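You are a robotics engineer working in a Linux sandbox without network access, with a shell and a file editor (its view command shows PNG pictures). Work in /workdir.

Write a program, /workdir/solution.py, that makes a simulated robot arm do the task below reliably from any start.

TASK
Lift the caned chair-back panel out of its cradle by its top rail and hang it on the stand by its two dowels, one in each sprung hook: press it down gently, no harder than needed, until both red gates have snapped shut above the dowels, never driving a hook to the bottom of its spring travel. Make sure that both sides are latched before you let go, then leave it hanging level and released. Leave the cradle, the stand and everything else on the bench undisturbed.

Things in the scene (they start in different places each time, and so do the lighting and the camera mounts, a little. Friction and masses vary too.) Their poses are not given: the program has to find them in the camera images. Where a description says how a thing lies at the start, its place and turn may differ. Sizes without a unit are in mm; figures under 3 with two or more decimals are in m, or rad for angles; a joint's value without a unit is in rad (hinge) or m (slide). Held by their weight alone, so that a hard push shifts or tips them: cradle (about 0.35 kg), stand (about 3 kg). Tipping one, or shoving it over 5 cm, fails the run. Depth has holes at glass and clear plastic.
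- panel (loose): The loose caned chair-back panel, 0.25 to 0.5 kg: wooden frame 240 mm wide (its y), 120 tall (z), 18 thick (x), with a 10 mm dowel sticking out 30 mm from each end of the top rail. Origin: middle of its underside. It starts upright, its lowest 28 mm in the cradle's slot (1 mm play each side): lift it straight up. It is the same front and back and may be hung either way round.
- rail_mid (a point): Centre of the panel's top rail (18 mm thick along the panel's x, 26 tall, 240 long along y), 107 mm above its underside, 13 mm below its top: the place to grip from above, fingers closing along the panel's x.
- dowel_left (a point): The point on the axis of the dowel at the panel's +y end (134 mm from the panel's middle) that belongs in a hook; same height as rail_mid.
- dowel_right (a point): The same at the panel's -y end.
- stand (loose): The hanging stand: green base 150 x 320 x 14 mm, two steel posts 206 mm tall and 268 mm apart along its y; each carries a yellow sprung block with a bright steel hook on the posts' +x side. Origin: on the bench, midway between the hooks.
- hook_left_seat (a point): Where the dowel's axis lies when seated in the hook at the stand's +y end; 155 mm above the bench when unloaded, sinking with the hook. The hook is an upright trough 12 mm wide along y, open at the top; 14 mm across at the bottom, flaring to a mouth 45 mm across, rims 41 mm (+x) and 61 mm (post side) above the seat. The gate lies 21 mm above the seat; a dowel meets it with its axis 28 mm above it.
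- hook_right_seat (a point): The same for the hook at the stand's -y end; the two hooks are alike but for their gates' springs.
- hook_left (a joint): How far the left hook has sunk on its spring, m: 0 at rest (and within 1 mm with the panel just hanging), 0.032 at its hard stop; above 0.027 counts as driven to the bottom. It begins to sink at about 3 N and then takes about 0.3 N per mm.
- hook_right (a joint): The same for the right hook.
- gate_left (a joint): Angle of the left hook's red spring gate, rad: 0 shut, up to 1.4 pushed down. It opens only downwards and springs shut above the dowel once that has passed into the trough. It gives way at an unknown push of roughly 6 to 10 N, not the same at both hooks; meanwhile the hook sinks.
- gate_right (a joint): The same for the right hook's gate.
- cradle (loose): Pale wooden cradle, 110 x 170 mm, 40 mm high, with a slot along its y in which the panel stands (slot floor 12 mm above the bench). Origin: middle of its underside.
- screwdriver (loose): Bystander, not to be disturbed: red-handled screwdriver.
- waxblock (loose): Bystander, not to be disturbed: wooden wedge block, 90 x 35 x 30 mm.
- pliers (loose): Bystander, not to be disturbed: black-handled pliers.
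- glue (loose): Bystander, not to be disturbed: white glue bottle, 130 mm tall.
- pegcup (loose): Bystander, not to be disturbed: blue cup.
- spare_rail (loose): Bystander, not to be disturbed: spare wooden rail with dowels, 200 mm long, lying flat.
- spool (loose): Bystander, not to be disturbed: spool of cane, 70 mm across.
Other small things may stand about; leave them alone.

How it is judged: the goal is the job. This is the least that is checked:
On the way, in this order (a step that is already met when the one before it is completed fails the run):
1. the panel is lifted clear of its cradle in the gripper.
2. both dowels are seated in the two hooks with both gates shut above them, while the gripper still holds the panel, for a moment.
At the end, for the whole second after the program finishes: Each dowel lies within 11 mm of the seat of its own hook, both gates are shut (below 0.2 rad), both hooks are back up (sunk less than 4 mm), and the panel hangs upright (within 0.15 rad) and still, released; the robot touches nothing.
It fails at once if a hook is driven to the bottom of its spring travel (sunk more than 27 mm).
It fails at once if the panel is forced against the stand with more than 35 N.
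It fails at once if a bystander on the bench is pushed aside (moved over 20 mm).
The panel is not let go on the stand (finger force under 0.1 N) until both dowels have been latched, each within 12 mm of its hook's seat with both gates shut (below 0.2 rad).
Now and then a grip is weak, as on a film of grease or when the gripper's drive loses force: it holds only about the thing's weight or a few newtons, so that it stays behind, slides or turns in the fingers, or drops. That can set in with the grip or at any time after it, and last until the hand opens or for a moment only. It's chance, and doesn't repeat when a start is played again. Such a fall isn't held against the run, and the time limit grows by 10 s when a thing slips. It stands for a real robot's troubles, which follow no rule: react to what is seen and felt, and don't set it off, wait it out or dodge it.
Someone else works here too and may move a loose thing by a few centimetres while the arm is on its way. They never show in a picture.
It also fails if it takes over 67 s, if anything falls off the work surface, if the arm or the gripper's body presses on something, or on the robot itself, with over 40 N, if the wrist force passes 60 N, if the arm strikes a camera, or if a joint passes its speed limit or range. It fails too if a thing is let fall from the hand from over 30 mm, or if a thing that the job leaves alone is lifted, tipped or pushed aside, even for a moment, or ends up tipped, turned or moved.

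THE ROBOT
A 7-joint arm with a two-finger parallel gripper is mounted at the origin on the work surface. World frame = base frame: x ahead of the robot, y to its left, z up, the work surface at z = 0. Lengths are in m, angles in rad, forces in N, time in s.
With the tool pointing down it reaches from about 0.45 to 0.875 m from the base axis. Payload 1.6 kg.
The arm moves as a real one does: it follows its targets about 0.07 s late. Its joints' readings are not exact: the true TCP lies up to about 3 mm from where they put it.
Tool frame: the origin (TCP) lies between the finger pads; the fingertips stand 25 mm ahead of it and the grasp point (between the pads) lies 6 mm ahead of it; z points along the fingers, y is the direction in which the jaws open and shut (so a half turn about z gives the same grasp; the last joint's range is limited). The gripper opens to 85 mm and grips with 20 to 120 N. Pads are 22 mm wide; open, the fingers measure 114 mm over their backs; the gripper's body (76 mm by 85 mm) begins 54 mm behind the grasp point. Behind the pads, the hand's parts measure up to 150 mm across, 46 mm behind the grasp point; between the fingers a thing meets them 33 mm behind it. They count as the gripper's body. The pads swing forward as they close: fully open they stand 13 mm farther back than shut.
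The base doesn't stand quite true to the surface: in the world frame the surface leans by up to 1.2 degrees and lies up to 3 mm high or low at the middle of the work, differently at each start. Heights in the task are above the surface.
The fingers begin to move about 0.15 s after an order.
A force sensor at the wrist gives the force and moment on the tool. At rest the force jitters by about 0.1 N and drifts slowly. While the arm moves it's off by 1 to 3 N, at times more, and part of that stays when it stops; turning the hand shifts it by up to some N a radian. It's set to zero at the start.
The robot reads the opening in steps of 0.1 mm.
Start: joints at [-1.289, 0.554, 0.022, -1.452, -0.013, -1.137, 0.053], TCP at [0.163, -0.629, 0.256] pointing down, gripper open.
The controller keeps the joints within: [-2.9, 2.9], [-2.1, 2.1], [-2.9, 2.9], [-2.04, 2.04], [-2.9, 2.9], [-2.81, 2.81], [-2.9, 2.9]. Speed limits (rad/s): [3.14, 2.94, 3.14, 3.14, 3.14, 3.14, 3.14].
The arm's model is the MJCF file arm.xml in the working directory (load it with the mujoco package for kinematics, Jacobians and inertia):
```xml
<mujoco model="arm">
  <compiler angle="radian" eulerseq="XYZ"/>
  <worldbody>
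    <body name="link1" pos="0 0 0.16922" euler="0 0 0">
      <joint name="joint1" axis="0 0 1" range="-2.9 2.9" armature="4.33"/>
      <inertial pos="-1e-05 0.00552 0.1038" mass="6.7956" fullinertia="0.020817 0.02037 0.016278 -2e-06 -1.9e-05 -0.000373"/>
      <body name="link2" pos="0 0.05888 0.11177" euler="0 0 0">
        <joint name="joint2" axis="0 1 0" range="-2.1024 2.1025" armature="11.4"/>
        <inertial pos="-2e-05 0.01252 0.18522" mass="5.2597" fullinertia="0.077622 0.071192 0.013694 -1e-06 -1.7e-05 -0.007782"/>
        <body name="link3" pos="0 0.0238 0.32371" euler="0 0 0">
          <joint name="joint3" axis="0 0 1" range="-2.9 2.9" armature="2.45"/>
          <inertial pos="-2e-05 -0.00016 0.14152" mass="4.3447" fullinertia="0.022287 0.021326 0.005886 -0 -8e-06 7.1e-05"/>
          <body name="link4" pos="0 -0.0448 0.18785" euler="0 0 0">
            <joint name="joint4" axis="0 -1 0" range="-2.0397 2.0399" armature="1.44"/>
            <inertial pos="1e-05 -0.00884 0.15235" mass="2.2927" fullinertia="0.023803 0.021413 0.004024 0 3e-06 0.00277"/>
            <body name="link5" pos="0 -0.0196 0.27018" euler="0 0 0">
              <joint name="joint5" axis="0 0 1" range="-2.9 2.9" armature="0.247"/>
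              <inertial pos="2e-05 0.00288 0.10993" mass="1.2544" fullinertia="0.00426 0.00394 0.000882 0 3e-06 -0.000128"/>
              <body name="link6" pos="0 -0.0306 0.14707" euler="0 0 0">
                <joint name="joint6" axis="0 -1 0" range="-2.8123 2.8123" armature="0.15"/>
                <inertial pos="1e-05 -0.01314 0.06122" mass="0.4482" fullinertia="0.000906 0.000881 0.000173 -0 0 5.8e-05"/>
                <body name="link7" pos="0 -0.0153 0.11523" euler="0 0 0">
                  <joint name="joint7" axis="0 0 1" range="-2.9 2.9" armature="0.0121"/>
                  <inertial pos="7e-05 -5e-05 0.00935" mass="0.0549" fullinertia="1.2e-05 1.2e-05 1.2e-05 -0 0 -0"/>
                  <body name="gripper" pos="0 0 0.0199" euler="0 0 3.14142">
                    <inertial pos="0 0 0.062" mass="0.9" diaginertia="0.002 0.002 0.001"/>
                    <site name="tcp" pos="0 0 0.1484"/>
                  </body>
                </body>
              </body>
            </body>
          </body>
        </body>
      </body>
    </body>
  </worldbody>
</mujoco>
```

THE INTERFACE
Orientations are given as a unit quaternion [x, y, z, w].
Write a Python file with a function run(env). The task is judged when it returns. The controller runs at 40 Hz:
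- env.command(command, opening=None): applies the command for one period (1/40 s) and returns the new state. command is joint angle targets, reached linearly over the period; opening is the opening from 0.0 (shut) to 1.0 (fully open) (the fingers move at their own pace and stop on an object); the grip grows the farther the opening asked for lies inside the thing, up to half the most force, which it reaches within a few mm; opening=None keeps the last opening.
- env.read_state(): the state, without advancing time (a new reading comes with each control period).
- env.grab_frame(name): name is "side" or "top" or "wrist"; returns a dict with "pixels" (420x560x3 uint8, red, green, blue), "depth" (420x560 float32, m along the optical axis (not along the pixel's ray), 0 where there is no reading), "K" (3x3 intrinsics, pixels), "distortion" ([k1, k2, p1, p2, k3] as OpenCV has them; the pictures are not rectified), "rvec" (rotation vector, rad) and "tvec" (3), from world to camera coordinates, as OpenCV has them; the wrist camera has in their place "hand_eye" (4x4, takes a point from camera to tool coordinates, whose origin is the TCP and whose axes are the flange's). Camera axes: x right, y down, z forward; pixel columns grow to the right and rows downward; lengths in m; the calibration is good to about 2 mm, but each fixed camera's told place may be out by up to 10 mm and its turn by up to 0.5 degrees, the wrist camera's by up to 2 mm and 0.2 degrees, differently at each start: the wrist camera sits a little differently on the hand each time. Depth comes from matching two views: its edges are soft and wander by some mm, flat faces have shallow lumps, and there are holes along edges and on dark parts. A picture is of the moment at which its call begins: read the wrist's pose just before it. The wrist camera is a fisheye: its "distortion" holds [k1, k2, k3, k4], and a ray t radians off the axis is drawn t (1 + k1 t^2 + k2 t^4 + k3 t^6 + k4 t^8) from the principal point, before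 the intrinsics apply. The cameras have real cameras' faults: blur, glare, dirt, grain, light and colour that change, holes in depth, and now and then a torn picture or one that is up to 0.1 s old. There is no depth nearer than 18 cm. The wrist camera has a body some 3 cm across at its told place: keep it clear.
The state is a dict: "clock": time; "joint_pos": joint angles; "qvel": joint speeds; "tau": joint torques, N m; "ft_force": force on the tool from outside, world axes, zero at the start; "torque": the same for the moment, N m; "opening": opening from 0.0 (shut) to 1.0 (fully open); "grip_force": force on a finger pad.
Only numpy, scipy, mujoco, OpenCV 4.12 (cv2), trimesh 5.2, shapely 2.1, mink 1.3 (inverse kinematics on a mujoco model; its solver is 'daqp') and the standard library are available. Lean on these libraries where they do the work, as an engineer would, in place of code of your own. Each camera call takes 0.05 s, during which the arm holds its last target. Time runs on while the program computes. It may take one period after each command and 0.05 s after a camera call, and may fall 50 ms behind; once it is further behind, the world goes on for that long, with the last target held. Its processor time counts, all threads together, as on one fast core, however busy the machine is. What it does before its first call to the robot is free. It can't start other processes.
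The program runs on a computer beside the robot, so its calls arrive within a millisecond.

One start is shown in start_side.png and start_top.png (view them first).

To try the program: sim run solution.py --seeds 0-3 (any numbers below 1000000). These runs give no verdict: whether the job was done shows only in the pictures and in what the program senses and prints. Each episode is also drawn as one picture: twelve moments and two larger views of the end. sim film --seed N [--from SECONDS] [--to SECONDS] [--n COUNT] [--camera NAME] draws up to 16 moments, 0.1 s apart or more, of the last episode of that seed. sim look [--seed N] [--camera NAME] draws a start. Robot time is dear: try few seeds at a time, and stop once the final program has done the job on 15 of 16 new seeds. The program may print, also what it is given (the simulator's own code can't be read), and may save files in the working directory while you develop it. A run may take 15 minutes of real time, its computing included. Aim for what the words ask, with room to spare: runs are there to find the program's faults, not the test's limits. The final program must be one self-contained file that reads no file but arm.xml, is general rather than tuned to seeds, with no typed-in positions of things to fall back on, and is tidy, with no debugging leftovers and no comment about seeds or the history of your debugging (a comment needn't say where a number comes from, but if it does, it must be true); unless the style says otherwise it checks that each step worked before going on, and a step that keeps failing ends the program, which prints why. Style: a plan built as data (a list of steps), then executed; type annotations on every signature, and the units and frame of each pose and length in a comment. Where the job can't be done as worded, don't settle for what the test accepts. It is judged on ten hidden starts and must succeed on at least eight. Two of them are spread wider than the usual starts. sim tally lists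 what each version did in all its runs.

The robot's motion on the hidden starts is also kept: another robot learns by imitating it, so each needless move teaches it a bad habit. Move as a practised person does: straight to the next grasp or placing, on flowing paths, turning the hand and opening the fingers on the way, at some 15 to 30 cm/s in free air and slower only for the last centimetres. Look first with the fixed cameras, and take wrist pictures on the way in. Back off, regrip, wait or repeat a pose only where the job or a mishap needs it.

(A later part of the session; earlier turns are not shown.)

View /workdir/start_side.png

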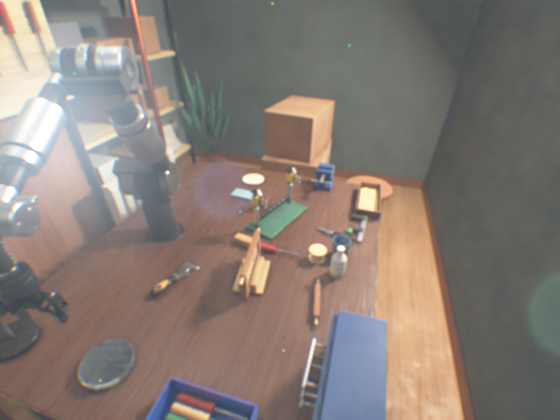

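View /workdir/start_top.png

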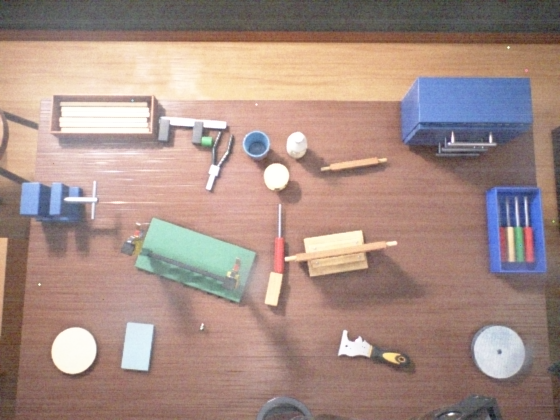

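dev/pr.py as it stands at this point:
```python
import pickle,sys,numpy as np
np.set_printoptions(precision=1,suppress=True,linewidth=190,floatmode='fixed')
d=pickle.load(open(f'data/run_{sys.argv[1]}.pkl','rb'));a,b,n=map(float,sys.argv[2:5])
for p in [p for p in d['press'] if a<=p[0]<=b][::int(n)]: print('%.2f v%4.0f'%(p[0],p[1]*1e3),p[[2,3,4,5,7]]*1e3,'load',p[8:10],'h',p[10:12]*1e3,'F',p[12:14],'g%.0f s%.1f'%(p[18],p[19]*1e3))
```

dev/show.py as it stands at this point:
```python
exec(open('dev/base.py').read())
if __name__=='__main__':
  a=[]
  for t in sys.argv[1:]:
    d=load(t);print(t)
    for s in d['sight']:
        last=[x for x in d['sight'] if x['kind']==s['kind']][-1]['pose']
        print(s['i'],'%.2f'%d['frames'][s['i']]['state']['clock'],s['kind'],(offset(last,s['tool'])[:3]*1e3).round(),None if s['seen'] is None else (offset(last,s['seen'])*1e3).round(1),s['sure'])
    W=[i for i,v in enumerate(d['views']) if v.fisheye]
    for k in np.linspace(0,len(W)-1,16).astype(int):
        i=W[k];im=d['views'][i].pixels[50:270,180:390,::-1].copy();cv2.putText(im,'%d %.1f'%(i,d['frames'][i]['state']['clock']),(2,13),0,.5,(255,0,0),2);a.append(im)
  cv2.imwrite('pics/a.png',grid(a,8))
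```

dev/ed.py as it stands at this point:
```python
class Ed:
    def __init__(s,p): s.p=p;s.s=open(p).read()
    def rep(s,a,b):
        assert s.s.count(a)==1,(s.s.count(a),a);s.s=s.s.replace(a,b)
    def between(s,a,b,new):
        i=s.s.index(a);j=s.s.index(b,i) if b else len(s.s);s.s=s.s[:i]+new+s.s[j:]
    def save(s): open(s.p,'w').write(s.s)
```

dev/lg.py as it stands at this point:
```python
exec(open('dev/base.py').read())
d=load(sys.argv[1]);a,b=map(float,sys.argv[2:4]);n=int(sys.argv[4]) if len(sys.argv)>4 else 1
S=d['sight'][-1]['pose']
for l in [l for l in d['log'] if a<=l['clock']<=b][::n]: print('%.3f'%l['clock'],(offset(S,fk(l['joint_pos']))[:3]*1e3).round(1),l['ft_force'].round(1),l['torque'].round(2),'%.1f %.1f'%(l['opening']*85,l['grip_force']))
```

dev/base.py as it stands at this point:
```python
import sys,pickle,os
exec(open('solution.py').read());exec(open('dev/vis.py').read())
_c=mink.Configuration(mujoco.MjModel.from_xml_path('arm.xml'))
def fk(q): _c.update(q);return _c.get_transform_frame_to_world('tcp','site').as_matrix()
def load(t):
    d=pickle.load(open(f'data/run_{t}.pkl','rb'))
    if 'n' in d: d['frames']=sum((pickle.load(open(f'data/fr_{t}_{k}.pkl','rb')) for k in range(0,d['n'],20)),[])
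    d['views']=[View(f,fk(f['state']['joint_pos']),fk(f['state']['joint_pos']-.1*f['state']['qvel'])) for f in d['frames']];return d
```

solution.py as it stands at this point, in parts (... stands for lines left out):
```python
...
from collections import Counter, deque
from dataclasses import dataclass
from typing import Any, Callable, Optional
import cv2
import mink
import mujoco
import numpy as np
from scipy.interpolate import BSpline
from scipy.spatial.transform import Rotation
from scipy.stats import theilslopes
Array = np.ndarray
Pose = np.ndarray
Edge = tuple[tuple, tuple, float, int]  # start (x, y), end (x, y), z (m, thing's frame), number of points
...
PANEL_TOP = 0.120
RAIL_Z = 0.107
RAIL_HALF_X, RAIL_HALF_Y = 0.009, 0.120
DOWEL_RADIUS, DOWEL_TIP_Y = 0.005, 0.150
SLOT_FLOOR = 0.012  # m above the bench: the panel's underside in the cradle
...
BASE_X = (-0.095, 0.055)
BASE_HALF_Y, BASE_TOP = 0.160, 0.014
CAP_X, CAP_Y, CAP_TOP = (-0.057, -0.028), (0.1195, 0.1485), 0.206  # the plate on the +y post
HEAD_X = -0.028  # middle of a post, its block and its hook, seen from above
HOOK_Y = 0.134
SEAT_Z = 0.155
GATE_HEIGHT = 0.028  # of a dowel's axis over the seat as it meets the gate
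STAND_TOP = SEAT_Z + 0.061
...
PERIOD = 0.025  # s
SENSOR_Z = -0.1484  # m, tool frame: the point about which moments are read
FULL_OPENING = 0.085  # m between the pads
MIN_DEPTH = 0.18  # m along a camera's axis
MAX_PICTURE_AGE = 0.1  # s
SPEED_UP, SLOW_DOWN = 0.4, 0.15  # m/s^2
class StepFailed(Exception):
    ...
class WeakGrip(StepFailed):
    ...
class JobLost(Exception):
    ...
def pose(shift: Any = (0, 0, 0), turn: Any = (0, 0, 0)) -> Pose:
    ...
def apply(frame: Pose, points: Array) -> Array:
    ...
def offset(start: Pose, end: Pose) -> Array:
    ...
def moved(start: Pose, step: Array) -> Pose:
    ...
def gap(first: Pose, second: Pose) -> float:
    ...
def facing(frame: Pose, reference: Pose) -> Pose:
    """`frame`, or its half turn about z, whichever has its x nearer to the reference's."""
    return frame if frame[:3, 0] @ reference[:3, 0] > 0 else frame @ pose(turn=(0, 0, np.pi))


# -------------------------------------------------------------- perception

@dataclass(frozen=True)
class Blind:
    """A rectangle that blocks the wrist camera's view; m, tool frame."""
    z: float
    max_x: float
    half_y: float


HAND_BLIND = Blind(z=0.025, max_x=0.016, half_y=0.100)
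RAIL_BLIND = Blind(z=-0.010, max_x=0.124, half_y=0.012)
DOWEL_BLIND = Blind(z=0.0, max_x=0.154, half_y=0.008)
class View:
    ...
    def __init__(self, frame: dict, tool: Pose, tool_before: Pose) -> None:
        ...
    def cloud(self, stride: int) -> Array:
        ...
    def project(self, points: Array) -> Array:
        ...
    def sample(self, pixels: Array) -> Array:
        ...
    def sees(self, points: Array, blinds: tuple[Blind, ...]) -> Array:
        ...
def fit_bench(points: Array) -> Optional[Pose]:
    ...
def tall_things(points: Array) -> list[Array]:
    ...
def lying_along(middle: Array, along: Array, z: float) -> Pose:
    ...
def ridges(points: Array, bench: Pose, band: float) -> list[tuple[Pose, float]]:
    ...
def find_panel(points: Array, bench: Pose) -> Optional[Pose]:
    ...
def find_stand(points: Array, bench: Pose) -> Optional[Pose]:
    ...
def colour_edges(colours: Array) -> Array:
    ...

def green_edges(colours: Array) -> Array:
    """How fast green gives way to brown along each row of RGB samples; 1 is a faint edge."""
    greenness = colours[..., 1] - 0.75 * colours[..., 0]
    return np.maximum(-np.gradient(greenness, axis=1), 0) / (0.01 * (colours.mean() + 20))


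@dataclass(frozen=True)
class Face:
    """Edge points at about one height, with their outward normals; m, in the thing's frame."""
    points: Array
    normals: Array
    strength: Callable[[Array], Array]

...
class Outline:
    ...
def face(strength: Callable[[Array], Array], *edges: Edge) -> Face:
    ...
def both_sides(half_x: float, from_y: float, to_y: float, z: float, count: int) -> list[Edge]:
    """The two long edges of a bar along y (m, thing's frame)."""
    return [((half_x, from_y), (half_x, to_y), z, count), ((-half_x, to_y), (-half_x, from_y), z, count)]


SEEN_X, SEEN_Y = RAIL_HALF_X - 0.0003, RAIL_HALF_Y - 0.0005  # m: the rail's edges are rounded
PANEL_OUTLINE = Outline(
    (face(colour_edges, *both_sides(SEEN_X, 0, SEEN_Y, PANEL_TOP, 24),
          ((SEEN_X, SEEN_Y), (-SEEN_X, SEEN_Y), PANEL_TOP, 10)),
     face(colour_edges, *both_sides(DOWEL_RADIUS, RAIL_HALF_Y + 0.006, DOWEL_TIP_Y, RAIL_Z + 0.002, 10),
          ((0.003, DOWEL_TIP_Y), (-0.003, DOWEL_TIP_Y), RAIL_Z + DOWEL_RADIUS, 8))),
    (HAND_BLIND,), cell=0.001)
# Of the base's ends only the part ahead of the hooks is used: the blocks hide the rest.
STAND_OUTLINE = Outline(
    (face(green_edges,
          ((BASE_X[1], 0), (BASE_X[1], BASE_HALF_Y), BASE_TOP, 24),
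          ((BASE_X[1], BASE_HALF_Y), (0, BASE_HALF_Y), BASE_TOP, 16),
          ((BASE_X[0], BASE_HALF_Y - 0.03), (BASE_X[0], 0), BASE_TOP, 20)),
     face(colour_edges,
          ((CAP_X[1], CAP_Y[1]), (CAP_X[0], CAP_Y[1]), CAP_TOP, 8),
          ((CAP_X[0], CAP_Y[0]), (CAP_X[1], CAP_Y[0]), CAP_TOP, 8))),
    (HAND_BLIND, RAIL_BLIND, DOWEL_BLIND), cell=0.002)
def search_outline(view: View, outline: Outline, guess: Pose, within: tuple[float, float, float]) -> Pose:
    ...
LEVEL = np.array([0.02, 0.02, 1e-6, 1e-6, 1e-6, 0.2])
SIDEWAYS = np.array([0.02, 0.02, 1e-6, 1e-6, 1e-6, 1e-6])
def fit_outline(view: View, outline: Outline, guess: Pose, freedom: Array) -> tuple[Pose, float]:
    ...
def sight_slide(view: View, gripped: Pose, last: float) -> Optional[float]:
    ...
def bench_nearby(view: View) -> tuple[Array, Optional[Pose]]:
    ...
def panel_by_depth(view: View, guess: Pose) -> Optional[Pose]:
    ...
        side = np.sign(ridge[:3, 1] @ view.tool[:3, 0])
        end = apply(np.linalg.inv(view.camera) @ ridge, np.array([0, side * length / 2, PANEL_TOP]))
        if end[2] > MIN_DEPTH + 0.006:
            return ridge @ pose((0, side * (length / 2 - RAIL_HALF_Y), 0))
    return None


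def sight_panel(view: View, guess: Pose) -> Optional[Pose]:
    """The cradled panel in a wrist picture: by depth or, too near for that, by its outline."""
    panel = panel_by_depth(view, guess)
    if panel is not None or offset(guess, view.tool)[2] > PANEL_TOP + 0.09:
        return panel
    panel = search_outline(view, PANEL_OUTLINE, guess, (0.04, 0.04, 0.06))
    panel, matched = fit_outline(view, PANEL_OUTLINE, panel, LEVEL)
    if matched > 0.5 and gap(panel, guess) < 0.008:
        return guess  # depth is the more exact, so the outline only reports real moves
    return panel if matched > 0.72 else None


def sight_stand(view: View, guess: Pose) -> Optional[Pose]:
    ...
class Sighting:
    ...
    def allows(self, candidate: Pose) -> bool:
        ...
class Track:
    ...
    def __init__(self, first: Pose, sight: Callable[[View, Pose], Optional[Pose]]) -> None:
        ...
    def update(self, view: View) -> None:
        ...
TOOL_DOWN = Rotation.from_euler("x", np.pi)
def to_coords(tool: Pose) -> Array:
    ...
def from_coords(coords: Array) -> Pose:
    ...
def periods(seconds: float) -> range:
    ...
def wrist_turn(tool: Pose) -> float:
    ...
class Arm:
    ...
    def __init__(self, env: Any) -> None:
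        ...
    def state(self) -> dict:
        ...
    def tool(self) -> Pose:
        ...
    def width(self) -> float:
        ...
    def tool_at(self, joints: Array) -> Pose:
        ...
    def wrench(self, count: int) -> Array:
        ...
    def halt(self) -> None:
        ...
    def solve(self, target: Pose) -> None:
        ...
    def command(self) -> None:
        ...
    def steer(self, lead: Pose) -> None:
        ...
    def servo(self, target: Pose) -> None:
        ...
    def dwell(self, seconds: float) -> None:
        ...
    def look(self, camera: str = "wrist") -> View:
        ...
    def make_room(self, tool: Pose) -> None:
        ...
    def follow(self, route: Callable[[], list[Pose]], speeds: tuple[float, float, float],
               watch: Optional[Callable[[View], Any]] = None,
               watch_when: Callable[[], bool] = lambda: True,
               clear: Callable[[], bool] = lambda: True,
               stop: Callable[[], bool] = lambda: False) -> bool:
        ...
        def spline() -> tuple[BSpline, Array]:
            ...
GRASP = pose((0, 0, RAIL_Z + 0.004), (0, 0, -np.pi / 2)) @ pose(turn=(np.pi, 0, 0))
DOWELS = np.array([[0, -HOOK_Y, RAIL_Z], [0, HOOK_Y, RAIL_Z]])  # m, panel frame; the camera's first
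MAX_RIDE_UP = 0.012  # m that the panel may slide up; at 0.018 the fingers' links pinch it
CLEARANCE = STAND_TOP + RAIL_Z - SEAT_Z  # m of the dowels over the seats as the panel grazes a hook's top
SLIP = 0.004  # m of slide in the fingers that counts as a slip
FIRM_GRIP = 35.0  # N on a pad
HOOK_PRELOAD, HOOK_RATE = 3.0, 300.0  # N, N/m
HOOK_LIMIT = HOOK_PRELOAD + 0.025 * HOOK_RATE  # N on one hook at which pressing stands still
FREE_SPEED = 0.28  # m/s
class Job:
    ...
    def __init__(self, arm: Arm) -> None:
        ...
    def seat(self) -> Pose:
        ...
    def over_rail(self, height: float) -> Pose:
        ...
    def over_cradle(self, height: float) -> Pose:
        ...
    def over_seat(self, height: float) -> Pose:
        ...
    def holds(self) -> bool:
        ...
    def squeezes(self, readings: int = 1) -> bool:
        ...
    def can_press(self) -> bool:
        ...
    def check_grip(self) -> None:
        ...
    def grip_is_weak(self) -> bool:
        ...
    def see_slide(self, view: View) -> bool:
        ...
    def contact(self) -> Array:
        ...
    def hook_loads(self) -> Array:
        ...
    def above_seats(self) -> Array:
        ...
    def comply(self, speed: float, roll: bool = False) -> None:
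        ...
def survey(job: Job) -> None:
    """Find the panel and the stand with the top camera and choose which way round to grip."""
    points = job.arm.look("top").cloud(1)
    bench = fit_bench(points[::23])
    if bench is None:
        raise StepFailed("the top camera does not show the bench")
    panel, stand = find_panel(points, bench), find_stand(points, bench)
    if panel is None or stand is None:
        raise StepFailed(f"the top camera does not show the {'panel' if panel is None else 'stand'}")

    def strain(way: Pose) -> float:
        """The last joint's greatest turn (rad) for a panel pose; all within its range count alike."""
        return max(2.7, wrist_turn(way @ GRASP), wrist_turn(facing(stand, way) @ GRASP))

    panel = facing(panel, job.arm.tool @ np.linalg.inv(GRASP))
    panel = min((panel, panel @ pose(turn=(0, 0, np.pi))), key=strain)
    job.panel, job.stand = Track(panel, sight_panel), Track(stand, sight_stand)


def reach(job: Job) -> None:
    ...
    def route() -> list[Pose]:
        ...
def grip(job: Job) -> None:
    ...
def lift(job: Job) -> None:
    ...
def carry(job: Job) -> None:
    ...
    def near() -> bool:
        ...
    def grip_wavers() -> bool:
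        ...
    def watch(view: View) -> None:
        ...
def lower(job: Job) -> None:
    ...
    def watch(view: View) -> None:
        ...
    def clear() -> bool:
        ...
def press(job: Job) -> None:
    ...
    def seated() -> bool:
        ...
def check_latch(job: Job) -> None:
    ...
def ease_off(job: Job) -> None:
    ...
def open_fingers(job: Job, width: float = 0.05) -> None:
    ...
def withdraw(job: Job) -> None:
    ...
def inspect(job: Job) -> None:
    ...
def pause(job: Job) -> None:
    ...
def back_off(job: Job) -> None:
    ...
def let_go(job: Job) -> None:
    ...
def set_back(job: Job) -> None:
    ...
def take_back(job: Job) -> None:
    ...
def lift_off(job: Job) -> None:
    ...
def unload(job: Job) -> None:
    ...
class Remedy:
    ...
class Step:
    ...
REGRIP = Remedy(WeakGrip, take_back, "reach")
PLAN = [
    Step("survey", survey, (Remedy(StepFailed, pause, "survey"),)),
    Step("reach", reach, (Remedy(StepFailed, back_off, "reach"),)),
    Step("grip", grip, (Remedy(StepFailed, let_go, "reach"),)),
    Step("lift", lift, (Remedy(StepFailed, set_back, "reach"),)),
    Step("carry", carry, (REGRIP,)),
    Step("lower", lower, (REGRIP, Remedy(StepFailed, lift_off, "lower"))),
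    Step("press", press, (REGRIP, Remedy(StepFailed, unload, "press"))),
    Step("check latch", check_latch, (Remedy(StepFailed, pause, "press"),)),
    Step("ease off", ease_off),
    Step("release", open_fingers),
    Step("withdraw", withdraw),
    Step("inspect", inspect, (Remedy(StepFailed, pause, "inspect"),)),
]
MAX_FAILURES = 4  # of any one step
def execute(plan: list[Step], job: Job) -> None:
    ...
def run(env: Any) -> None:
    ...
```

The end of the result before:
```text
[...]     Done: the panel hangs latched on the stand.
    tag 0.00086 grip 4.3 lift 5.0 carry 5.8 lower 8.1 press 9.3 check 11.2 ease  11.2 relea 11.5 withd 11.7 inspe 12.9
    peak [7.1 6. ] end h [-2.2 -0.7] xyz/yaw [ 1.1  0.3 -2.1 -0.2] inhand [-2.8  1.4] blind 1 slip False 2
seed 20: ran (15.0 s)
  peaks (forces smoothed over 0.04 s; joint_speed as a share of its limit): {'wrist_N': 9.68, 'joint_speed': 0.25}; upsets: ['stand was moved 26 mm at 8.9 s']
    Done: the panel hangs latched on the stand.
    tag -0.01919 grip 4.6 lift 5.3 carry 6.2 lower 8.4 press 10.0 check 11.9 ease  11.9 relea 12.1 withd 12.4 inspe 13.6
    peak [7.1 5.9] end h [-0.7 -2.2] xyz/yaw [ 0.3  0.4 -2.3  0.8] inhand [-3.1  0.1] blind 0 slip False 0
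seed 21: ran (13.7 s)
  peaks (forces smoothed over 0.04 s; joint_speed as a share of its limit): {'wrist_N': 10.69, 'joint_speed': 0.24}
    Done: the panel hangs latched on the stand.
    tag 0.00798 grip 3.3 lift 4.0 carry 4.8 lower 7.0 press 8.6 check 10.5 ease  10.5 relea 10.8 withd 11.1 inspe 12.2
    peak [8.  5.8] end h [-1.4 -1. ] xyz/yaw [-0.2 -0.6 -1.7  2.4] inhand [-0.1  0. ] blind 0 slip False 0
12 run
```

```bash
cd /workdir; python dev/pr.py 0.02392 11 14 2; python dev/lg.py 0.02392 12.7 14.3 3; python dev/show.py 0.01177 -0.01777 0.00798 0.02122 -0.01919 | grep -v panel; python dev/show.py 0.02392 0.01177 >/dev/null
```

View /workdir/pics/a.png

```text
11.00 v -30 [-0.2 -0.2 27.5 -0.3  2.5] load [1.7 1.6] h [27.6 27.5] F [-0.1  0.6] g59 s0.0
11.05 v -30 [-0.2 -0.3 26.4 -0.2  2.5] load [3.7 4.1] h [28.7 30.0] F [-1.0  1.6] g60 s0.0
11.10 v -30 [-0.2 -0.3 25.1 -0.3  2.5] load [4.1 4.5] h [28.9 30.2] F [-1.8  1.7] g60 s0.0
11.15 v -30 [-0.1 -0.3 23.7 -0.6  2.5] load [4.5 4.6] h [28.8 29.1] F [-1.6  2.3] g60 s0.0
11.20 v -30 [-0.1 -0.3 22.3 -0.8  2.5] load [5.0 4.9] h [29.1 28.5] F [-1.4  2.3] g60 s0.0
11.25 v -30 [-0.1 -0.3 20.9 -1.0  2.6] load [5.2 5.5] h [28.3 28.9] F [-1.3  2.0] g60 s0.0
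11.30 v -30 [-0.1 -0.3 19.5 -1.2  2.7] load [5.5 5.7] h [28.1 28.3] F [-0.9  2.2] g60 s0.0
11.35 v -30 [-0.1 -0.4 18.1 -1.4  2.7] load [6.1 5.9] h [28.5 27.5] F [-0.9  2.4] g60 s0.0
11.40 v -30 [ 0.1 -0.5 16.7 -1.7  2.8] load [6.2 6.1] h [27.6 26.8] F [-0.8  2.0] g60 s0.0
11.45 v -30 [ 0.3 -0.6 15.4 -2.2  2.6] load [6.2 6.1] h [26.4 25.5] F [-0.3  1.8] g61 s0.0
11.50 v -30 [ 0.6 -0.7 14.0 -2.6  2.3] load [6.4 6.2] h [25.6 24.2] F [0.4 1.8] g61 s0.0
11.55 v -30 [ 0.8 -0.8 12.5 -2.8  1.9] load [6.3 6.1] h [23.8 22.4] F [0.6 1.5] g62 s0.0
11.60 v -30 [ 1.0 -0.8 11.1 -2.9  1.4] load [6.2 5.9] h [22.2 20.4] F [1.0 1.3] g62 s0.0
11.70 v   0 [ 1.0 -0.8  8.2 -2.8  0.4] load [4.1 3.6] h [12.1  9.8] F [1.8 0.5] g62 s0.0
11.85 v -18 [ 0.4 -0.6  7.2 -2.1  0.9] load [4.8 4.5] h [13.5 11.9] F [ 0.5 -0.1] g63 s8.5
11.90 v -30 [ 0.4 -0.6  7.0 -2.2  0.8] load [5.1 4.9] h [14.5 13.1] F [-0.0  0.0] g63 s8.5
11.95 v -30 [ 0.4 -0.6  6.2 -2.3  0.6] load [5.7 5.3] h [15.6 13.4] F [-0.5  0.4] g63 s8.5
12.00 v -30 [ 0.4 -0.6  4.8 -2.4  0.7] load [6.0 5.9] h [15.2 14.0] F [-0.2  0.7] g63 s8.5
12.05 v -30 [ 0.5 -0.6  3.3 -2.4  0.7] load [6.4 6.3] h [14.9 13.9] F [-0.0  0.9] g64 s8.5
12.10 v -30 [ 0.5 -0.6  1.7 -2.3  0.8] load [6.6 6.8] h [13.9 14.0] F [0.1 0.9] g64 s8.5
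12.15 v -28 [ 0.5 -0.6  0.3 -2.3  0.7] load [6.9 7.1] h [13.6 13.7] F [0.1 1.0] g64 s8.5
12.20 v -27 [ 0.5 -0.7 -1.2 -2.3  0.7] load [7.1 7.1] h [12.7 12.3] F [-0.3  0.9] g64 s8.5
12.25 v -25 [ 0.6 -0.7 -2.5 -2.4  0.8] load [7.2 7.5] h [11.7 12.0] F [-0.4  0.6] g65 s8.5
12.30 v -24 [ 0.6 -0.8 -3.8 -2.5  0.9] load [7.3 7.5] h [10.7 10.8] F [-0.3  0.6] g66 s8.5
12.35 v -23 [ 0.8 -0.9 -5.0 -2.8  1.1] load [7.3 8.1] h [ 9.8 11.6] F [1.0 1.2] g66 s8.5
12.40 v -18 [ 1.0 -0.9 -6.1 -2.9  1.2] load [7.2 8.4] h [ 8.2 11.5] F [1.6 1.7] g66 s8.5
12.45 v -16 [ 1.2 -0.9 -7.0 -2.9  2.1] load [7.1 8.5] h [ 6.9 11.1] F [1.9 1.5] g66 s8.5
12.50 v -15 [ 1.4 -0.9 -7.8 -2.6  3.5] load [6.8 8.7] h [ 5.1 10.8] F [2.1 1.4] g66 s8.5
12.55 v -13 [ 1.5 -0.9 -8.7 -2.3  5.2] load [6.5 9.0] h [ 3.4 11.0] F [2.7 1.0] g66 s8.5
12.60 v -13 [ 1.7 -0.8 -9.5 -1.3  7.0] load [6.4 8.8] h [2.0 9.7] F [ 2.7 -1.0] g66 s8.5
12.65 v -13 [  1.8  -0.6 -10.3   0.7   8.2] load [6.4 8.7] h [1.0 8.7] F [-0.8 -1.4] g66 s8.5
12.75 v  20 [  1.8   0.2 -12.1   5.8   8.6] load [3.4 8.1] h [-11.4   5.7] F [ 0.0 -1.6] g66 s12.0
12.80 v  20 [  1.5   1.0 -12.4   9.1   8.2] load [1.4 8.1] h [-13.7   5.7] F [ 0.6 -0.8] g66 s12.0
12.85 v  20 [  1.5   1.1 -11.7  13.7   8.9] load [3.1 7.2] h [-13.2   4.0] F [ 0.3 -0.9] g66 s12.0
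12.90 v  20 [  1.5   1.1 -10.6  19.5   8.6] load [3.1 6.9] h [-12.9   5.2] F [-0.2 -0.3] g66 s12.0
12.95 v  20 [ 1.5  1.1 -9.6 24.4  8.2] load [2.8 6.6] h [-12.8   5.8] F [0.0 0.2] g66 s12.0
13.00 v  20 [ 1.5  1.0 -8.7 28.6  8.1] load [1.8 6.1] h [-12.5   5.3] F [ 0.4 -0.6] g65 s12.0
13.05 v  20 [ 1.4  1.1 -7.9 33.2  7.9] load [0.7 5.5] h [-12.3   5.1] F [ 0.8 -1.1] g65 s12.0
13.10 v  20 [ 1.1  1.4 -7.0 39.0  7.4] load [0.3 5.0] h [-12.2   5.0] F [ 0.3 -0.6] g65 s12.0
13.15 v  20 [ 1.0  1.4 -6.0 44.8  6.8] load [0.3 4.6] h [-12.0   5.3] F [ 0.4 -0.2] g65 s12.0
13.20 v  20 [ 0.9  1.3 -5.0 50.5  6.2] load [0.2 4.2] h [-11.8   5.6] F [0.5 0.5] g65 s12.0
13.25 v  20 [ 0.8  1.1 -4.1 55.6  5.7] load [0.3 3.7] h [-11.5   5.7] F [0.0 0.8] g65 s12.0
13.30 v  20 [ 0.6  0.9 -3.2 59.9  5.4] load [0.2 3.5] h [-11.2   6.3] F [0.1 0.6] g65 s12.0
13.35 v  20 [ 0.6  0.7 -2.2 63.6  5.1] load [0.2 2.8] h [-10.8   6.3] F [0.3 0.6] g65 s12.0
12.750 [  1.5  -1.7 146.9] [ 1.3 -1.8  5.3] [ 0.65 -0.03  0.05] 17.2 65.7
12.825 [  1.1  -0.8 146.8] [ 0.7 -0.7  7.1] [ 0.49 -0.   -0.15] 17.2 65.8
12.900 [  1.1  -0.8 148.4] [-0.2 -0.3  6.7] [ 0.54  0.1  -0.07] 17.2 65.6
12.975 [  1.1  -1.  149.8] [ 0.6 -0.2  4.9] [ 0.55  0.02 -0.03] 17.2 65.5
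13.050 [  1.   -0.9 151.1] [ 1.  -0.9  2.6] [ 0.56 -0.   -0.07] 17.2 65.3
13.125 [  0.7  -0.7 152.4] [ 0.3 -0.3  1.8] [ 0.59  0.   -0.07] 17.2 65.1
13.200 [  0.5  -0.8 153.9] [0.4 0.6 0.8] [ 0.67  0.02 -0.08] 17.2 65.0
13.275 [  0.3  -1.1 155.2] [0.1 0.5 0.6] [ 0.58  0.03 -0.05] 17.2 64.8
13.350 [  0.2  -1.4 156.6] [ 0.1  0.6 -0.5] [ 0.47  0.05 -0.05] 17.2 64.7
13.475 [  0.1  -1.9 157.8] [-0.1  0.5 -0.3] [ 0.45  0.07 -0.01] 17.2 64.7
13.550 [  0.   -1.8 157.9] [ 0.2 -0.1 -0.5] [ 0.34  0.01 -0.05] 17.2 64.7
13.625 [ -0.   -1.8 159.1] [-0.2 -0.3 -3.7] [-0.1  -0.01 -0.01] 17.2 64.3
13.750 [ -0.   -2.3 165.9] [ 0.1 -0.4 -4.3] [-0.11 -0.06  0.  ] 17.2 64.3
13.825 [ -0.7  -2.3 172.6] [  0.5  -5.  -44.2] [-1.01 -0.13  0.09] 17.1 61.0
0.01177
9 7.80 sight_stand [ 59.  98. 359.] [33.   7.6  0.5  0.1 -0.3  2.5] False
10 8.07 sight_stand [ 44.  48. 358.] [33.   6.6  0.6  0.2 -0.4  2.7] True
11 8.35 sight_stand [ 33.  12. 347.] [33.2  7.6  0.4 -0.3  0.1  3.3] True
12 8.62 sight_stand [ 32.   8. 310.] [33.2  8.2  0.3 -0.6  0.   4.5] True
13 8.90 sight_stand [ 32.   9. 266.] [33.2  8.4  0.1 -0.5  0.1  2.7] True
14 9.18 sight_stand [ 32.   9. 229.] [33.1  8.9 -9.   0.3  0.7  3.5] True
15 9.45 sight_stand [ 33.  10. 204.] [ 0.   0.2  0.1 -0.1  0.3  2. ] False
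16 9.57 sight_stand [ 33.  10. 197.] [ 0.1  0.3  0.  -0.2  0.1  1.9] True
17 9.70 sight_stand [ 33.  10. 193.] None True
18 9.82 sight_stand [ 22.   8. 192.] [-0.1 -0.2 -0.   0.1 -0.1 -1.3] True
-0.01777
9 6.53 sight_stand [ 17. -97. 359.] [  0.6 -55.2   0.5  -1.5  -0.3  -0.4] False
10 6.80 sight_stand [  7. -69. 356.] [-1.8 -5.5  1.2 -2.3 -0.8  7.2] False
11 7.08 sight_stand [ -0. -58. 347.] [ 0.2 -1.7  0.6 -0.6 -0.8  1. ] True
12 7.20 sight_stand [ -1. -54. 333.] [-0.1 -1.9  0.5  0.2 -0.5  7.5] True
13 7.33 sight_stand [ -2. -36. 318.] [ 0.  -4.2  0.4 -0.2 -0.2  6. ] True
14 7.60 sight_stand [ -2.  -0. 310.] [ 0.3 -0.   0.5  0.  -0.   2. ] True
15 7.88 sight_stand [ -1.  -2. 275.] [ 0.  -0.1  0.2 -0.   0.1 -0.8] True
16 8.15 sight_stand [ -1.  -0. 236.] [-0.1  0.1  0.1 -0.2 -0.   1.6] True
17 8.43 sight_stand [ -1.   0. 208.] [-0.  -0.  -0.1  0.1 -0.  -0.7] True
0.00798
9 6.65 sight_stand [ 37. -78. 378.] [  0.3 -40.4  -0.2  -0.8  -0.5  -6.8] False
10 6.92 sight_stand [ 15. -52. 365.] [-0.4 -3.2 -0.2 -0.8 -0.2 -1.6] False
11 7.20 sight_stand [  2. -43. 346.] [-0.4 -2.1 -0.3 -0.2 -0.3  2.1] True
12 7.33 sight_stand [  0. -40. 330.] [-0.5 -2.1 -0.3 -0.8 -0.4  2.9] True
13 7.45 sight_stand [ -0. -27. 318.] [-0.2  0.3 -0.3 -0.8 -0.2 -2.5] True
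14 7.72 sight_stand [ -1.   1. 313.] [-0.4 -0.2 -0.2 -0.1  0.2 -1.5] True
15 8.00 sight_stand [ -1.   1. 277.] [-0.2 -0.1 -0.1 -0.   0.2 -2.5] True
16 8.28 sight_stand [ -1.   1. 238.] [ 0.1  0.3 -0.1  0.3  0.  -2.3] True
17 8.55 sight_stand [ -1.   1. 210.] [ 0.  -0.1  0.1 -0.1 -0.   1.5] True
0.02122
9 6.92 sight_stand [ 16. -89. 370.] [31.9 -1.6  0.3 -1.4  0.3 -1.6] False
10 7.20 sight_stand [ 26. -37. 362.] [31.5 -1.1  0.5 -0.  -0.2  2.7] True
11 7.47 sight_stand [ 32.  -3. 344.] [31.6  0.6  0.6 -0.8 -0.   3. ] True
12 7.75 sight_stand [ 32.  -0. 306.] [ 31.7   0.1 -10.3  -0.6   1.   -0.8] True
13 8.03 sight_stand [ 32.   0. 262.] [ 0.8  0.3  0.2 -0.1 -0.1  3.9] False
14 8.15 sight_stand [ 32.   0. 245.] [ 0.2  0.1  0.1 -0.3 -0.   0.7] True
15 8.28 sight_stand [ 31.   0. 232.] [  0.1 -30.1   0.1   0.    0.4   2.4] False
16 8.40 sight_stand [ 20.   0. 226.] [ 0.1 -0.   0.1 -0.3  0.3 -1.2] True
17 8.68 sight_stand [  2.   1. 227.] [-0.1  0.  -0.   0.2 -0.2  0.8] True
-0.01919
9 8.00 sight_stand [ 59.  72. 377.] [25.2 -8.1 -1.  -0.3  0.2 -2.3] False
10 8.28 sight_stand [ 38.  28. 368.] [25.3 -7.9 -0.9 -0.4  0.1 -1.4] True
11 8.55 sight_stand [ 27.  -2. 347.] [25.4 -7.  -0.6 -0.1 -0.1 -2. ] True
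12 8.82 sight_stand [ 25.  -5. 309.] [25.3 -7.  -0.5 -0.3 -0.2 -1. ] True
13 9.10 sight_stand [ 25.  -4. 265.] [ 0.2  0.7 -0.3  0.   0.4 -1.4] False
14 9.22 sight_stand [ 25.  -4. 248.] [ 0.1  1.  -0.2  0.1  0.1  0.5] True
15 9.35 sight_stand [ 24.  -3. 234.] [ 0.1  0.9 -0.1 -0.5  0.1 -0.7] True
16 9.47 sight_stand [ 16.   0. 229.] [ 0.1  0.8 -0.1 -0.5  0.2 -3.8] True
17 9.75 sight_stand [  1.   3. 229.] [-0.1 -0.1 -0.  -0.2  0.2  0.7] True
18 10.03 sight_stand [  0.   4. 203.] [ 0.  -0.2  0.   0.2 -0.1  0.4] True
```

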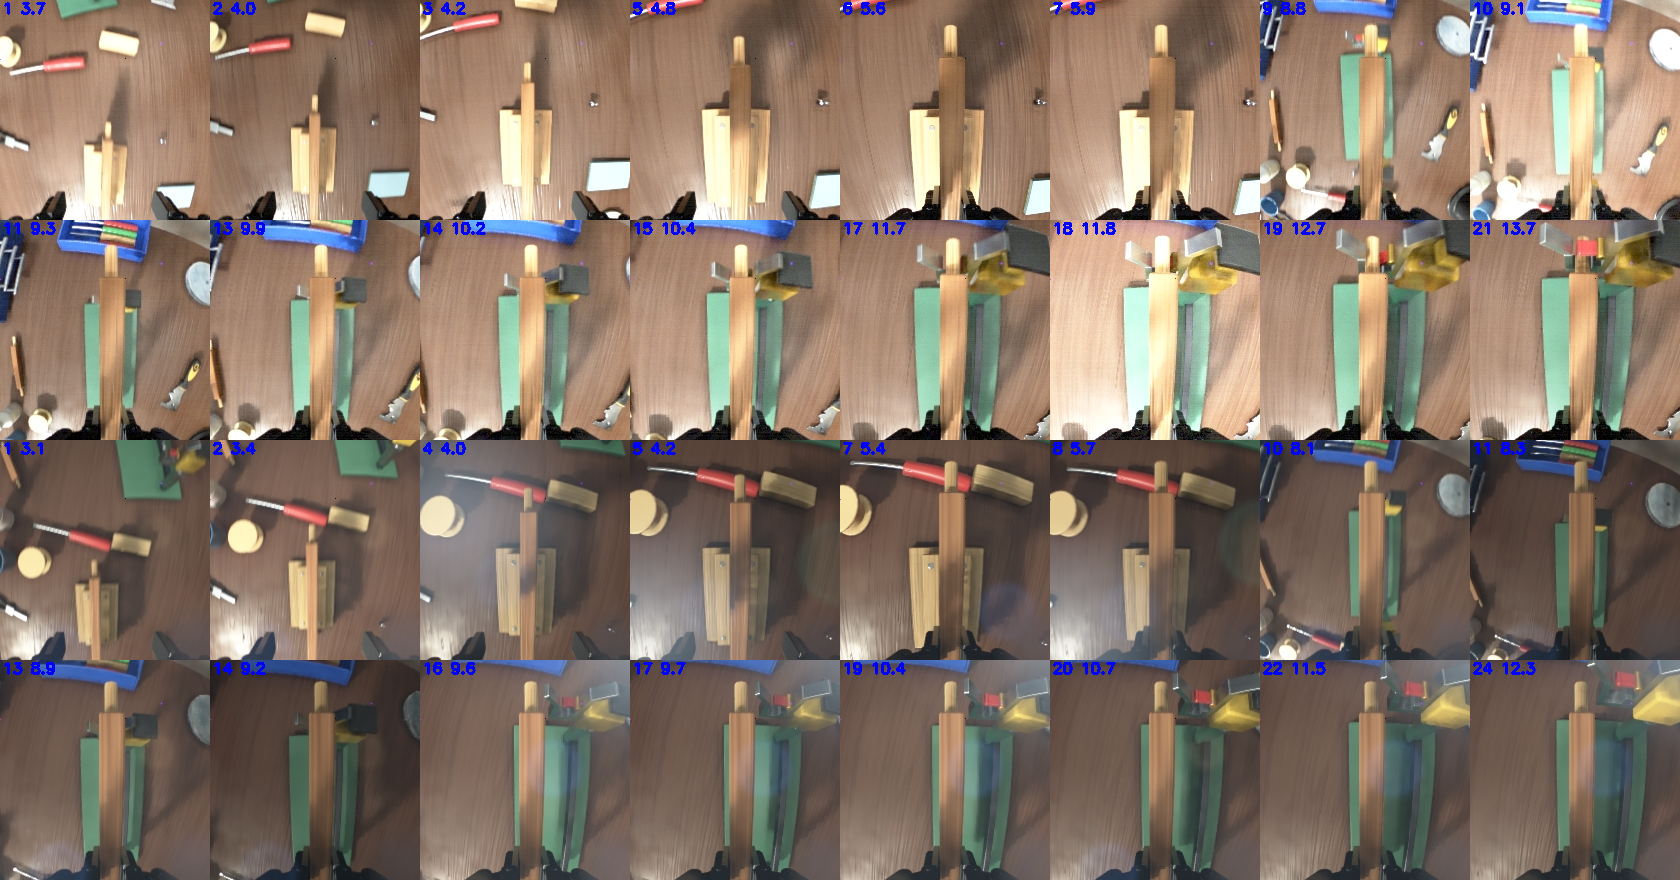

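```bash
cd /workdir; cat > dev/t8.py <<'E'
exec(open('dev/base.py').read())
import glob,time;cv2.setNumThreads(1);rng=np.random.default_rng(0)
E=[];bad=[];none=0;a=[]
for f in sorted(glob.glob('data/run*')):
    d=load(f[9:-4])
    if 'steps' not in d: continue
    S=[s for s in d['sight'] if s['kind']=='sight_stand']
    for k,s in enumerate(S):
        refs=[x['pose'] for x in S[k:] if x['sure']]
        if not refs: continue
        ref=refs[0];v=d['views'][s['i']]
        for _ in range(2):
            T=sight_stand(v,ref@pose((*rng.uniform(-.035,.035,2),0),(0,0,rng.uniform(-.05,.05))))
            if T is None: none+=1;continue
            e=offset(ref,T)[[0,1,5]]*1e3
            if np.hypot(*e[:2])>12: bad.append((f[9:-4],s['i'],e.round().tolist(),(offset(ref,v.tool)[:3]*1e3).round().tolist()));a.append(draw(v,STAND_OUTLINE,T))
            else:E.append(e)
print(len(E),'none',none,'bad',len(bad),np.mean(E,0),np.std(E,0));print(*bad,sep='\n')
if a:cv2.imwrite('pics/a.png',grid(a[:8],4))
E
export OMP_NUM_THREADS=1; python dev/t8.py
python - <<'E'
import sys;sys.path.insert(0,'dev')
from ed import Ed
e=Ed('solution.py')
e.rep("@dataclass(frozen=True)\nclass Face",'''def grey_edges(colours: Array) -> Array:
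    """How fast grey gives way to brown or yellow along each row of RGB samples; 1 is a faint edge."""
    greyness = np.log((colours[..., 2] + 15) / (colours[..., 0] + 15))
    return np.maximum(-np.gradient(greyness, axis=1), 0) / 0.015


@dataclass(frozen=True)
class Face''')
e.rep('''     face(colour_edges,
          ((CAP_X[1], CAP_Y[1]), (CAP_X[0], CAP_Y[1]), CAP_TOP, 8),
''','''     face(grey_edges,
          ((CAP_X[1], CAP_Y[1]), (CAP_X[0], CAP_Y[1]), CAP_TOP, 8),
''')
e.rep("((BASE_X[0], BASE_HALF_Y - 0.03), (BASE_X[0], 0), BASE_TOP, 20)","((BASE_X[0], BASE_HALF_Y), (BASE_X[0], 0), BASE_TOP, 24)")
e.save()
E
python dev/t8.py
```

View /workdir/pics/a.png

```text
299 none 2 bad 1 [ 0.023  0.051 -0.459] [0.469 1.624 2.258]
('0.02122', 15, [0.0, -30.0, 4.0], [31.0, 0.0, 232.0])
291 none 11 bad 0 [0.044 0.156 0.237] [0.458 1.657 2.743]
```

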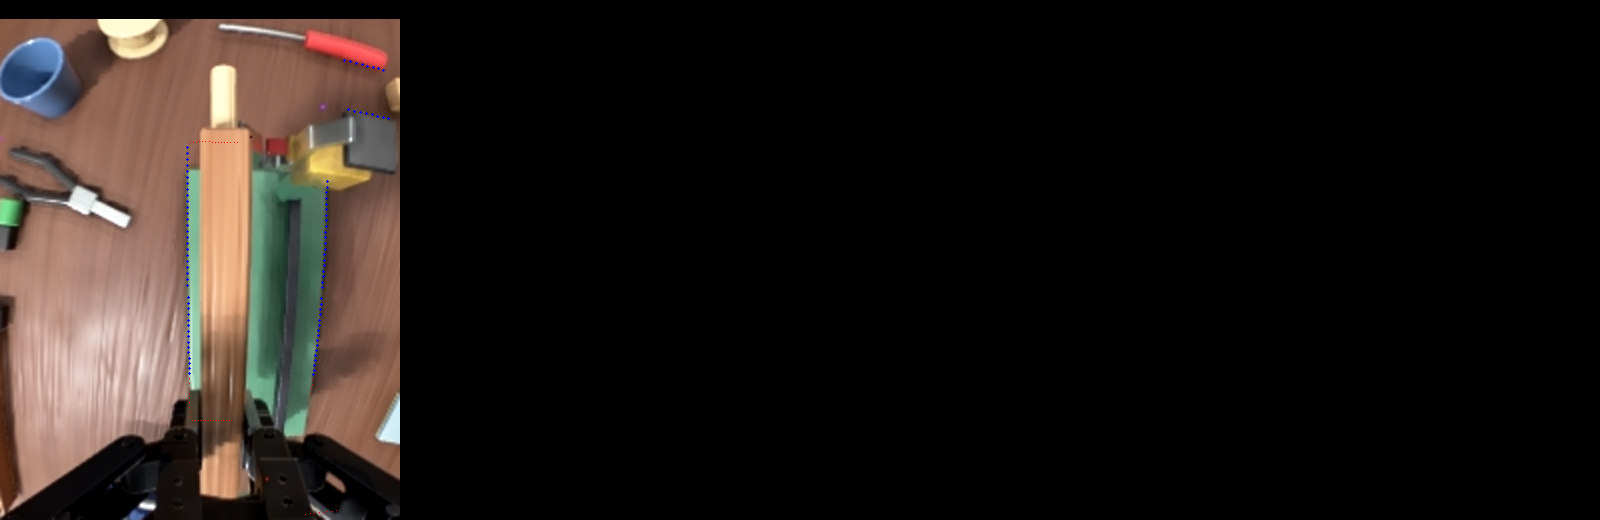

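```bash
cd /workdir; export OMP_NUM_THREADS=1; cat > dev/t9.py <<'E'
src=open('dev/base.py').read().replace("open('solution.py').read()","open('solution.py').read().replace('return stand if matched > 0.5 else None','return stand,matched').replace('            if np.cov(','            print(\"corr %.2f\"%np.corrcoef(x,z)[0,1],len(first),len(second),round(np.linalg.norm(ends[0]-ends[1]),3),end=\" \")\\n            if np.cov(')");exec(src)
import glob;a=[]
for f in sorted(glob.glob('data/run*')):
    d=load(f[9:-4])
    if 'steps' not in d: continue
    S=[s for s in d['sight'] if s['kind']=='sight_stand'];ref=[x['pose'] for x in S if x['sure']][0]
    Q=[s for s in d['sight'] if s['kind']=='sight_panel'];P=d['views'][0].cloud(1);b=fit_bench(P[::23]);find_stand(P,b)
    T,q=sight_stand(d['views'][S[0]['i']],S[0]['guess'])
    print(f[9:-4],'guess',(offset(ref,S[0]['guess'])*1e3)[[0,1,2,5]].round(),'panel',(offset(Q[-1]['pose'],Q[0]['guess'])*1e3)[[0,1,5]].round(),[round(l,2) for _,l in ridges(P,b,.018) if l>.15],'first',(offset(ref,T)*1e3)[[0,1,5]].round(),round(q,2))
    for s in S:
        v=d['views'][s['i']];T,q=sight_stand(v,s['guess'])
        if q<=.5 or (s is S[0] and gap(T,ref)>.03): a.append(draw(v,STAND_OUTLINE,T,'%s %d %.2f'%(f[9:-4],s['i'],q)))
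cv2.imwrite('pics/a.png',grid(a[:12],4))
E
python dev/t9.py
```

View /workdir/pics/a.png

```text
corr -0.34 220 106 0.267 -0.00936 guess [-10.   4.   1.  11.] panel [-3.  9.  6.] [0.23] first [-0. -0.  4.] 0.92
corr -0.35 277 190 0.266 -0.01047 guess [  5.  -1.   7. -15.] panel [ 5.  0. -2.] [0.23] first [ 1.  2. -8.] 0.44
corr 0.47 173 292 0.265 -0.01477 guess [-11.  -5.  -6.  -9.] panel [ -3. -13.  26.] [0.23] first [-1.  9. 11.] 0.88
corr -0.43 193 170 0.264 -0.01777 guess [ -3.  -1. -15.  -5.] panel [-6. -2. -9.] [0.23] first [ 1.  2. -5.] 0.68
corr 0.29 260 163 0.263 -0.01919 guess [-15.  -4.  11.  18.] panel [ -5. -17.  -5.] [0.24] first [-0. -1. -1.] 0.86
corr 0.47 259 194 0.265 0.00086 guess [  6.  11. -10.  27.] panel [ 3.  9. 10.] [0.24] first [ 0. -1.  1.] 1.0
corr 0.29 164 234 0.266 0.00211 guess [ -7.   5.  -8. -11.] panel [  0.   6. -26.] [0.23] first [ 0.  3. -6.] 0.72
corr 0.32 259 201 0.265 0.00755 guess [  0. -32.   0.   0.] panel [ -3. -14. -14.] [0.23] first [ 0. -1. -2.] 1.0
corr -0.38 256 137 0.265 0.00798 guess [ -3.  10.  10. -28.] panel [  3.  15. -24.] [0.24] first [  1.   2. -12.] 0.56
corr -0.28 142 178 0.267 0.01045 guess [-14.   1.  -7.   8.] panel [-0.  0.  6.] [0.23] first [-1. -0. -2.] 1.0
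corr 0.30 256 196 0.266 0.01177 guess [ -1.   6. -12.   4.] panel [  3.   2. -16.] [0.23] first [ 0.  1. -0.] 1.0
corr 0.54 251 179 0.266 0.01428 guess [-15.   5. -14.  -7.] panel [-6.  0. -5.] [0.23] first [ 0. -1.  4.] 0.82
corr 0.47 249 162 0.265 0.01629 guess [-7.  6. -2. 11.] panel [-8.  2. 24.] [0.23] first [ 0. -1. -1.] 1.0
corr 0.44 170 243 0.268 0.02122 guess [  6.   1.   2. -31.] panel [ 7.  3. 18.] [0.24] first [ 0. -0. -3.] 1.0
corr 0.49 170 267 0.264 0.02193 guess [-15.  11.  -5.  17.] panel [-13.   8.   9.] [0.24] first [-1.  0.  7.] 1.0
corr 0.36 221 167 0.267 0.02392 guess [-18.   4.  -2.   7.] panel [-13.  -3.   2.] [0.23] first [ 0. -0.  0.] 0.97
corr 0.37 246 163 0.268 0.02671 guess [-18.  -4.   1.   6.] panel [ -7. -16. -18.] [0.23] first [-0. -1. -2.] 1.0
corr 0.40 247 188 0.262 0.03023 guess [-14.  20.   3. -11.] panel [-6. 12. -3.] [0.24] first [ 0. -0. -1.] 0.93
```

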